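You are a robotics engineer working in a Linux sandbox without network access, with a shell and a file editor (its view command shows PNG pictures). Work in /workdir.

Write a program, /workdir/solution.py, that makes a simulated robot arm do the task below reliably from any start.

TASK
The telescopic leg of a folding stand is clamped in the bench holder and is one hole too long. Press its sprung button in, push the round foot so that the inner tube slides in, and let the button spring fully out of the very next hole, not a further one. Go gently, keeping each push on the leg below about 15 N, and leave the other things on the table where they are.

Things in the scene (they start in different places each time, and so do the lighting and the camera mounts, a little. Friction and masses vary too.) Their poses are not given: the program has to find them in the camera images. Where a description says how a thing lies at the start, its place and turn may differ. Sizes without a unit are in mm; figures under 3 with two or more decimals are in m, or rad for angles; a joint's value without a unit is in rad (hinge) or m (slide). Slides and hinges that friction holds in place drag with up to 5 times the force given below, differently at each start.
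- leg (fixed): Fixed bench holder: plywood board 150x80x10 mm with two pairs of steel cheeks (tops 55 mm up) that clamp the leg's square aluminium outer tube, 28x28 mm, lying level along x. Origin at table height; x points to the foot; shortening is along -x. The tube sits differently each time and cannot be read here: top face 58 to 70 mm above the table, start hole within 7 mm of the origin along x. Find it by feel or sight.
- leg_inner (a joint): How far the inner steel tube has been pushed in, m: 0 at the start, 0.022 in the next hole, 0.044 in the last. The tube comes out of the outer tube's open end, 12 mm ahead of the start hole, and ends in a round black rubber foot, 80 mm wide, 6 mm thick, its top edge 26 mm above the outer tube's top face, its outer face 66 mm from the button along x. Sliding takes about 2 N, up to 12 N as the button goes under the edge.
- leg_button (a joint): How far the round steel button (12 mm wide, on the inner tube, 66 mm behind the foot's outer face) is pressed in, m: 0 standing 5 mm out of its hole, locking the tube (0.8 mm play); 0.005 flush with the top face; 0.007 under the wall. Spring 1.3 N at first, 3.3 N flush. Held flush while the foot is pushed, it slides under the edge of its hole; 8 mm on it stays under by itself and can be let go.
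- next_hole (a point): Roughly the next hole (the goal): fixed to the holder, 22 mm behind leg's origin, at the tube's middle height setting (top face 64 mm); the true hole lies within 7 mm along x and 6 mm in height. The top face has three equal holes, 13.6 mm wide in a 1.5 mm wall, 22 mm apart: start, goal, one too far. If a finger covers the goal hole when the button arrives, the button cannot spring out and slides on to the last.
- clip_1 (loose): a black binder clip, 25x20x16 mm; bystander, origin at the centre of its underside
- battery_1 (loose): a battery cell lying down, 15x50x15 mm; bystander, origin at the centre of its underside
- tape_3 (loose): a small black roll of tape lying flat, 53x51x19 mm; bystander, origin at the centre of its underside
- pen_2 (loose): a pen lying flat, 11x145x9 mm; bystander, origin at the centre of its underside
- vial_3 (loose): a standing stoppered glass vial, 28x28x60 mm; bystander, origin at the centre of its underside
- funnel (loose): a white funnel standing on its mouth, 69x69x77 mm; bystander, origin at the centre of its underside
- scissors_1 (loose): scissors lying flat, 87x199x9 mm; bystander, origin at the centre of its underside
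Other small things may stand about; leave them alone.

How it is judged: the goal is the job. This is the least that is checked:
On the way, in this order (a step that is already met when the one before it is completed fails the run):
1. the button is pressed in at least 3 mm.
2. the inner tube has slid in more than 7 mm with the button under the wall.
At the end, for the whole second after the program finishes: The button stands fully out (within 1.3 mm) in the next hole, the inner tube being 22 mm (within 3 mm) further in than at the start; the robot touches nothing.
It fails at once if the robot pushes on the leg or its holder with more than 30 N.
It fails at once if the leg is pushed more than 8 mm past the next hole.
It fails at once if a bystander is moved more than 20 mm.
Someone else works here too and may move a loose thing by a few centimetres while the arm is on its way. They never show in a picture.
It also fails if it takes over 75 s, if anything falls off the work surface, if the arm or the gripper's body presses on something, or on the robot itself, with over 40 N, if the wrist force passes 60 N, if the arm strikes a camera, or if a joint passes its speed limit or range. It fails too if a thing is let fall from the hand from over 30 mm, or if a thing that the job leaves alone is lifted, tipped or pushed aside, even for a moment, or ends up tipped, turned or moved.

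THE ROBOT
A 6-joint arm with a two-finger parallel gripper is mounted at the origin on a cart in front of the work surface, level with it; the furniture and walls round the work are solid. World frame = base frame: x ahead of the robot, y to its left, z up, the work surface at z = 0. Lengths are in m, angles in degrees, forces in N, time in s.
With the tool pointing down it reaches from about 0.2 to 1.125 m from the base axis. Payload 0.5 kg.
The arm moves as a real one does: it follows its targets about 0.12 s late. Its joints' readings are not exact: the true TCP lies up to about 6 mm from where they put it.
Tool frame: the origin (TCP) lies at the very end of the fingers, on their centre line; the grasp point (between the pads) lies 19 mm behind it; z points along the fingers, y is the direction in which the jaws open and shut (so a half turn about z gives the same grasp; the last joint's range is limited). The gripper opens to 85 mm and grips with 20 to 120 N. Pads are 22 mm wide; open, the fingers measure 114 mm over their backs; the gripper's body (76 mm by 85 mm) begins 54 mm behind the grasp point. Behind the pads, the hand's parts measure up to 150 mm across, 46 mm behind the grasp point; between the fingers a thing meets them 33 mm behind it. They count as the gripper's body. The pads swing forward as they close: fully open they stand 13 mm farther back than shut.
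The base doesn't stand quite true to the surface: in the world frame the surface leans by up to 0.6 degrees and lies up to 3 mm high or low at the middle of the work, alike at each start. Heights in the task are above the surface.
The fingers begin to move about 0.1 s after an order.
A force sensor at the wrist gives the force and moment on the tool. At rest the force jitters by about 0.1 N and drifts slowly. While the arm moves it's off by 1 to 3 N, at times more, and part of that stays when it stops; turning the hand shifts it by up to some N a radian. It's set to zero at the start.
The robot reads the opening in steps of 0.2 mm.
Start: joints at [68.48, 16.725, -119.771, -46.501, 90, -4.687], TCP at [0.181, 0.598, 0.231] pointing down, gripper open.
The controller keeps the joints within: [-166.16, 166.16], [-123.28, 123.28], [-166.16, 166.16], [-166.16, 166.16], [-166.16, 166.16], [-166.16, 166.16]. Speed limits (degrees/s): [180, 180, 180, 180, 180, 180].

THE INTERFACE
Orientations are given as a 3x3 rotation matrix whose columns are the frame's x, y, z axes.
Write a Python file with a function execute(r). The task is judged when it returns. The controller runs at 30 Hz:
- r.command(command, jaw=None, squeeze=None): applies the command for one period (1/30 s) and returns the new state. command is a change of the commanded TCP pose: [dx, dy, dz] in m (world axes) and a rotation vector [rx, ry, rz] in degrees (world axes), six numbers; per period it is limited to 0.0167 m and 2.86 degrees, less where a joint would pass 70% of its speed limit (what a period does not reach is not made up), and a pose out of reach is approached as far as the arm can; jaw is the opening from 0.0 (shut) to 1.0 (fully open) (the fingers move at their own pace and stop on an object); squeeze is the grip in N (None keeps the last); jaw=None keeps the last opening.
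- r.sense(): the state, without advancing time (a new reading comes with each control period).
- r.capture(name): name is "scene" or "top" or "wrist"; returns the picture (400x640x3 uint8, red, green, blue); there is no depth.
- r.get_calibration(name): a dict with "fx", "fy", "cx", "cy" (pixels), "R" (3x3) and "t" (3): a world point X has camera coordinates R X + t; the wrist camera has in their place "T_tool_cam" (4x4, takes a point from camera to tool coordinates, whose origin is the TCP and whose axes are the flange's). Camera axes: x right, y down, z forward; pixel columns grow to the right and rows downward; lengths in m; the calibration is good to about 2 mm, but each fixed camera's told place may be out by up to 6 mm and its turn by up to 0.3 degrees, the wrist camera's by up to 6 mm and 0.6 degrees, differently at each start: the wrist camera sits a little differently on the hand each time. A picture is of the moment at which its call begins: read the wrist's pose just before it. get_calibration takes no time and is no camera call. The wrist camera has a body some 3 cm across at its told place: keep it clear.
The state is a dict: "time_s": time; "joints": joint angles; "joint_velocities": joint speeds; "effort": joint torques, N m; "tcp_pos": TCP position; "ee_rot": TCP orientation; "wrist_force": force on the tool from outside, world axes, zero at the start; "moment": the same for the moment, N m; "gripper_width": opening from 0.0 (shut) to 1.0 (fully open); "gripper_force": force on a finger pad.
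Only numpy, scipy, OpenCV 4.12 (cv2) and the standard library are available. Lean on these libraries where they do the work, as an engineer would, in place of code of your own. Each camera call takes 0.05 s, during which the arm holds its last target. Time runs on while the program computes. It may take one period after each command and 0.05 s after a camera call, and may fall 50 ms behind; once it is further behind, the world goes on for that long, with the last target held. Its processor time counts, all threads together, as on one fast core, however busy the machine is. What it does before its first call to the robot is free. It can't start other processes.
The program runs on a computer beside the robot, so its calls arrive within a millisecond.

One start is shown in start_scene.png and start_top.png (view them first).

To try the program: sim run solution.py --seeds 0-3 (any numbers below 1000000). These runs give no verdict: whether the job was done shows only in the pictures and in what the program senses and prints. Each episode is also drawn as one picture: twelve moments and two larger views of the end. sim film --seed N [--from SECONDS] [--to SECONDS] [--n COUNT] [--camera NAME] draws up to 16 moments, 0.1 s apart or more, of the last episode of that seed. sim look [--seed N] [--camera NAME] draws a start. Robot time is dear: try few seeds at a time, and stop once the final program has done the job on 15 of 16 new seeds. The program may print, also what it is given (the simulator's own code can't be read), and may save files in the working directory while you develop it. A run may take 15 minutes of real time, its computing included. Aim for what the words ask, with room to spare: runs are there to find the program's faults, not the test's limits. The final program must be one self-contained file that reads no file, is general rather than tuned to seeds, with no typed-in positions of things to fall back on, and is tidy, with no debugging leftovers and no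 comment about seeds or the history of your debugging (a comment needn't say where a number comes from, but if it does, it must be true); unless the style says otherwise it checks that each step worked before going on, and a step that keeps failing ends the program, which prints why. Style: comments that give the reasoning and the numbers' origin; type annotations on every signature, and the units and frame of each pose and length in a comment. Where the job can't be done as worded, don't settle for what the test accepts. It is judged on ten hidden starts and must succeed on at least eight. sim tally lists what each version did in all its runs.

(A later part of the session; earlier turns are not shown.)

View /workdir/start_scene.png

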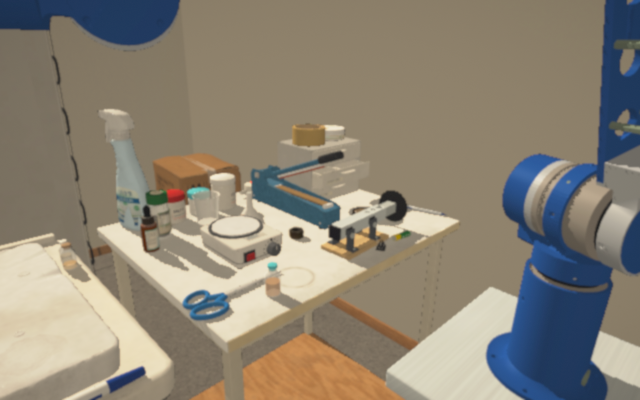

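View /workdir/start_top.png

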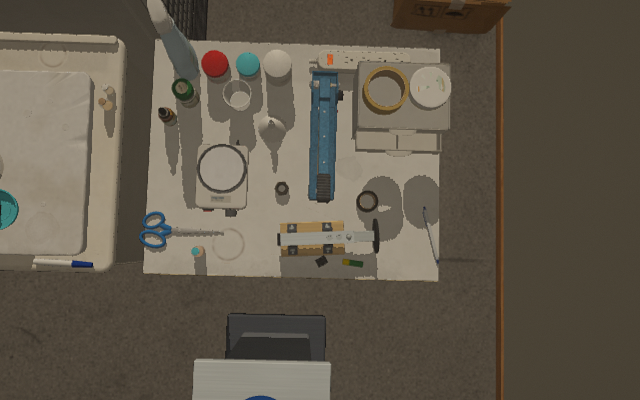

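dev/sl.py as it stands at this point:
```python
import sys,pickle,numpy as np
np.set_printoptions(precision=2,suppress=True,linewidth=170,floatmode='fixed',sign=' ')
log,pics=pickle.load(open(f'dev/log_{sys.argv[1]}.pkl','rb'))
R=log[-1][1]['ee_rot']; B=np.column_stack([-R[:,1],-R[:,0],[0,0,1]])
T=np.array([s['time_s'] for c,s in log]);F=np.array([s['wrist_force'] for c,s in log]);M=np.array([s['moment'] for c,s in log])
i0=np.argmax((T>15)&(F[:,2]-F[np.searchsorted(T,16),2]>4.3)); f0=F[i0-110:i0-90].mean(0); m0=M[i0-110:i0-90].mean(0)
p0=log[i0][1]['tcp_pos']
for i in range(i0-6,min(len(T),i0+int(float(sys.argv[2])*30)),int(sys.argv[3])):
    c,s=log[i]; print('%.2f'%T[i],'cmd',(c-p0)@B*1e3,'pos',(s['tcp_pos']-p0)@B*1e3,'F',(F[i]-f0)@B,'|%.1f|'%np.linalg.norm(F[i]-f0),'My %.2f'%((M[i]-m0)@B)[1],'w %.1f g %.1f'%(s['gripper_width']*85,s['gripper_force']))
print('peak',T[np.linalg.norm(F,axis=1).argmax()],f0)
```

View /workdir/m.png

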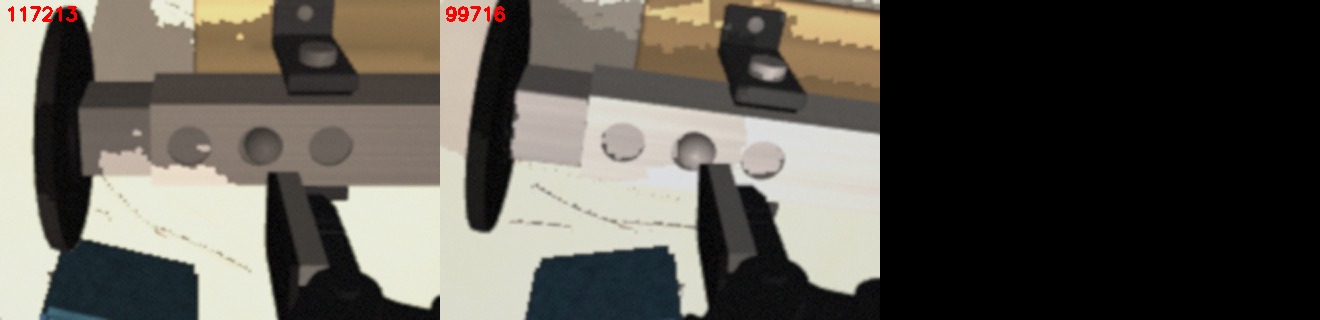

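```bash
cd /workdir; python3 dev/sl.py 86587 14.5 4 | tail -22; python3 dev/sl.py 100918 14 4 | tail -20
```

```text
33.62 cmd [-22.53  -1.20  15.60] pos [-22.25  -0.57  16.97] F [ 5.67  0.55 -2.84] |6.4| My -0.91 w 62.5 g 2.7
33.76 cmd [-22.93  -1.20  15.60] pos [-22.59  -0.57  16.97] F [ 5.33  0.65 -2.87] |6.1| My -0.90 w 62.5 g 2.7
33.89 cmd [-23.33  -1.20  15.60] pos [-22.98  -0.56  16.97] F [ 5.60  0.68 -2.84] |6.3| My -0.90 w 62.5 g 2.7
34.02 cmd [-23.73  -1.20  15.60] pos [-23.38  -0.56  16.98] F [ 5.42  0.68 -2.87] |6.2| My -0.91 w 62.5 g 2.7
34.16 cmd [-24.13  -1.20  15.60] pos [-23.78  -0.56  16.98] F [ 5.49  0.43 -2.84] |6.2| My -0.91 w 62.5 g 2.7
34.29 cmd [-24.53  -1.20  15.60] pos [-23.96  -0.55  17.00] F [ 6.60  0.56 -3.69] |7.6| My -1.09 w 62.5 g 3.3
34.42 cmd [-24.93  -1.20  15.60] pos [-24.06  -0.54  17.02] F [ 7.64  0.67 -4.34] |8.8| My -1.23 w 62.5 g 3.7
34.56 cmd [-25.33  -1.20  15.60] pos [-24.15  -0.53  17.04] F [ 8.57  0.72 -5.13] |10.0| My -1.37 w 62.5 g 4.2
34.69 cmd [-25.73  -1.20  15.60] pos [-24.23  -0.52  17.05] F [ 9.37  0.66 -5.76] |11.0| My -1.52 w 62.5 g 4.7
34.83 cmd [-26.13  -1.20  15.60] pos [-24.31  -0.51  17.07] F [10.37  0.81 -6.49] |12.3| My -1.67 w 62.5 g 5.1
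34.96 cmd [-24.01  -0.52  17.07] pos [-24.39  -0.54  17.13] F [11.38  1.38 -8.86] |14.5| My -1.72 w 62.5 g 5.5
35.09 cmd [-22.67  -0.52  17.07] pos [-24.53  -0.61  17.22] F [ 13.03   3.46 -10.87] |17.3| My -2.01 w 62.5 g 6.4
35.23 cmd [-21.34  -0.52  17.07] pos [-24.48  -0.57  17.15] F [10.60  1.66 -8.03] |13.4| My -1.67 w 62.5 g 5.2
35.36 cmd [-20.01  -0.52  17.07] pos [-24.42  -0.54  17.09] F [ 8.33 -0.23 -5.24] |9.8| My -1.37 w 62.5 g 4.2
35.49 cmd [-18.67  -0.52  17.07] pos [-24.35  -0.51  17.03] F [ 6.38 -1.73 -2.56] |7.1| My -1.07 w 62.5 g 3.1
35.62 cmd [-17.34  -0.52  17.07] pos [-24.29  -0.49  16.96] F [ 4.08 -3.54 -0.04] |5.4| My -0.74 w 62.5 g 2.0
35.76 cmd [-16.01  -0.52  17.07] pos [-24.14   0.09  16.95] F [-0.11  0.12 -0.26] |0.3| My 0.00 w 62.5 g 0.0
35.89 cmd [-22.87  -0.52  17.07] pos [-21.50   1.04  17.88] F [ 0.74  0.62  0.71] |1.2| My -0.06 w 62.5 g 0.0
36.02 cmd [-22.87  -0.52  17.07] pos [-21.41   1.09  18.64] F [ 0.14  0.20 -0.10] |0.3| My 0.00 w 62.5 g 0.0
36.16 cmd [-22.87  -0.52  17.07] pos [-22.04   0.64  18.62] F [-0.12  0.30 -0.09] |0.3| My 0.01 w 62.5 g 0.0
36.29 cmd [-22.87  -0.52  17.07] pos [-22.67   0.17  18.37] F [ 0.02 -0.07 -0.18] |0.2| My -0.01 w 62.5 g 0.0
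peak 35.0917 [ 0.05  0.04  0.09]
31.42 cmd [-22.70  -0.71  11.30] pos [-22.13   0.97  12.98] F [ 5.23  4.10 -1.51] |6.8| My -0.86 w 62.5 g 2.6
31.55 cmd [-23.10  -0.71  11.30] pos [-22.36   0.98  12.98] F [ 5.68  3.81 -1.49] |7.0| My -0.94 w 62.5 g 2.7
31.68 cmd [-23.50  -0.71  11.30] pos [-22.71   0.98  12.99] F [ 5.53  4.01 -1.91] |7.1| My -0.91 w 62.5 g 2.7
31.82 cmd [-23.90  -0.71  11.30] pos [-23.08   1.00  12.98] F [ 5.73  3.77 -1.38] |7.0| My -0.93 w 62.5 g 2.7
31.95 cmd [-24.30  -0.71  11.30] pos [-23.45   1.01  12.97] F [ 5.82  3.84 -0.91] |7.0| My -0.95 w 62.5 g 2.7
32.08 cmd [-24.70  -0.71  11.30] pos [-23.83   1.02  12.96] F [ 5.66  3.59 -0.64] |6.7| My -0.97 w 62.5 g 2.7
32.22 cmd [-25.10  -0.71  11.30] pos [-24.03   1.04  12.97] F [ 7.04  3.46 -0.95] |7.9| My -1.18 w 62.5 g 3.4
32.35 cmd [-25.50  -0.71  11.30] pos [-24.14   1.06  12.98] F [ 7.99  3.17 -1.31] |8.7| My -1.35 w 62.5 g 3.9
32.48 cmd [-25.90  -0.71  11.30] pos [-24.20   1.06  12.98] F [ 8.65  3.46 -2.11] |9.5| My -1.46 w 62.5 g 4.3
32.62 cmd [-26.30  -0.71  11.30] pos [-24.27   1.07  12.99] F [ 9.63  3.39 -2.72] |10.6| My -1.58 w 62.5 g 4.7
32.75 cmd [-26.70  -0.71  11.30] pos [-24.34   1.07  12.99] F [10.34  3.60 -3.36] |11.5| My -1.71 w 62.5 g 5.1
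32.88 cmd [-24.04   1.07  13.00] pos [-24.41   1.06  13.07] F [10.97  4.41 -6.63] |13.6| My -1.71 w 62.5 g 5.3
33.02 cmd [-22.71   1.07  13.00] pos [-24.56   0.79  13.31] F [ 12.32   7.37 -10.46] |17.8| My -1.85 w 62.5 g 6.1
33.15 cmd [-21.37   1.07  13.00] pos [-24.54   0.78  13.27] F [11.92  5.41 -8.40] |15.6| My -1.84 w 62.5 g 5.9
33.28 cmd [-20.04   1.07  13.00] pos [-24.42   0.66  13.25] F [ 7.57  4.99 -5.53] |10.6| My -1.17 w 62.5 g 3.8
33.42 cmd [-18.71   1.07  13.00] pos [-24.33   0.44  13.33] F [ 4.40  3.30 -2.16] |5.9| My -0.70 w 62.5 g 2.2
33.55 cmd [-17.37   1.07  13.00] pos [-24.23  -0.31  13.13] F [ 0.71  0.23  0.18] |0.8| My -0.10 w 62.5 g 0.3
33.68 cmd [-23.12   1.07  13.00] pos [-22.35  -0.98  12.91] F [ 0.35 -0.10  0.19] |0.4| My -0.03 w 62.5 g 0.0
33.82 cmd [-23.12   1.07  13.00] pos [-22.60  -0.44  13.21] F [ 0.08 -0.13 -0.19] |0.2| My 0.01 w 62.5 g 0.0
peak 32.9833 [ 0.30 -0.37  0.01]
```

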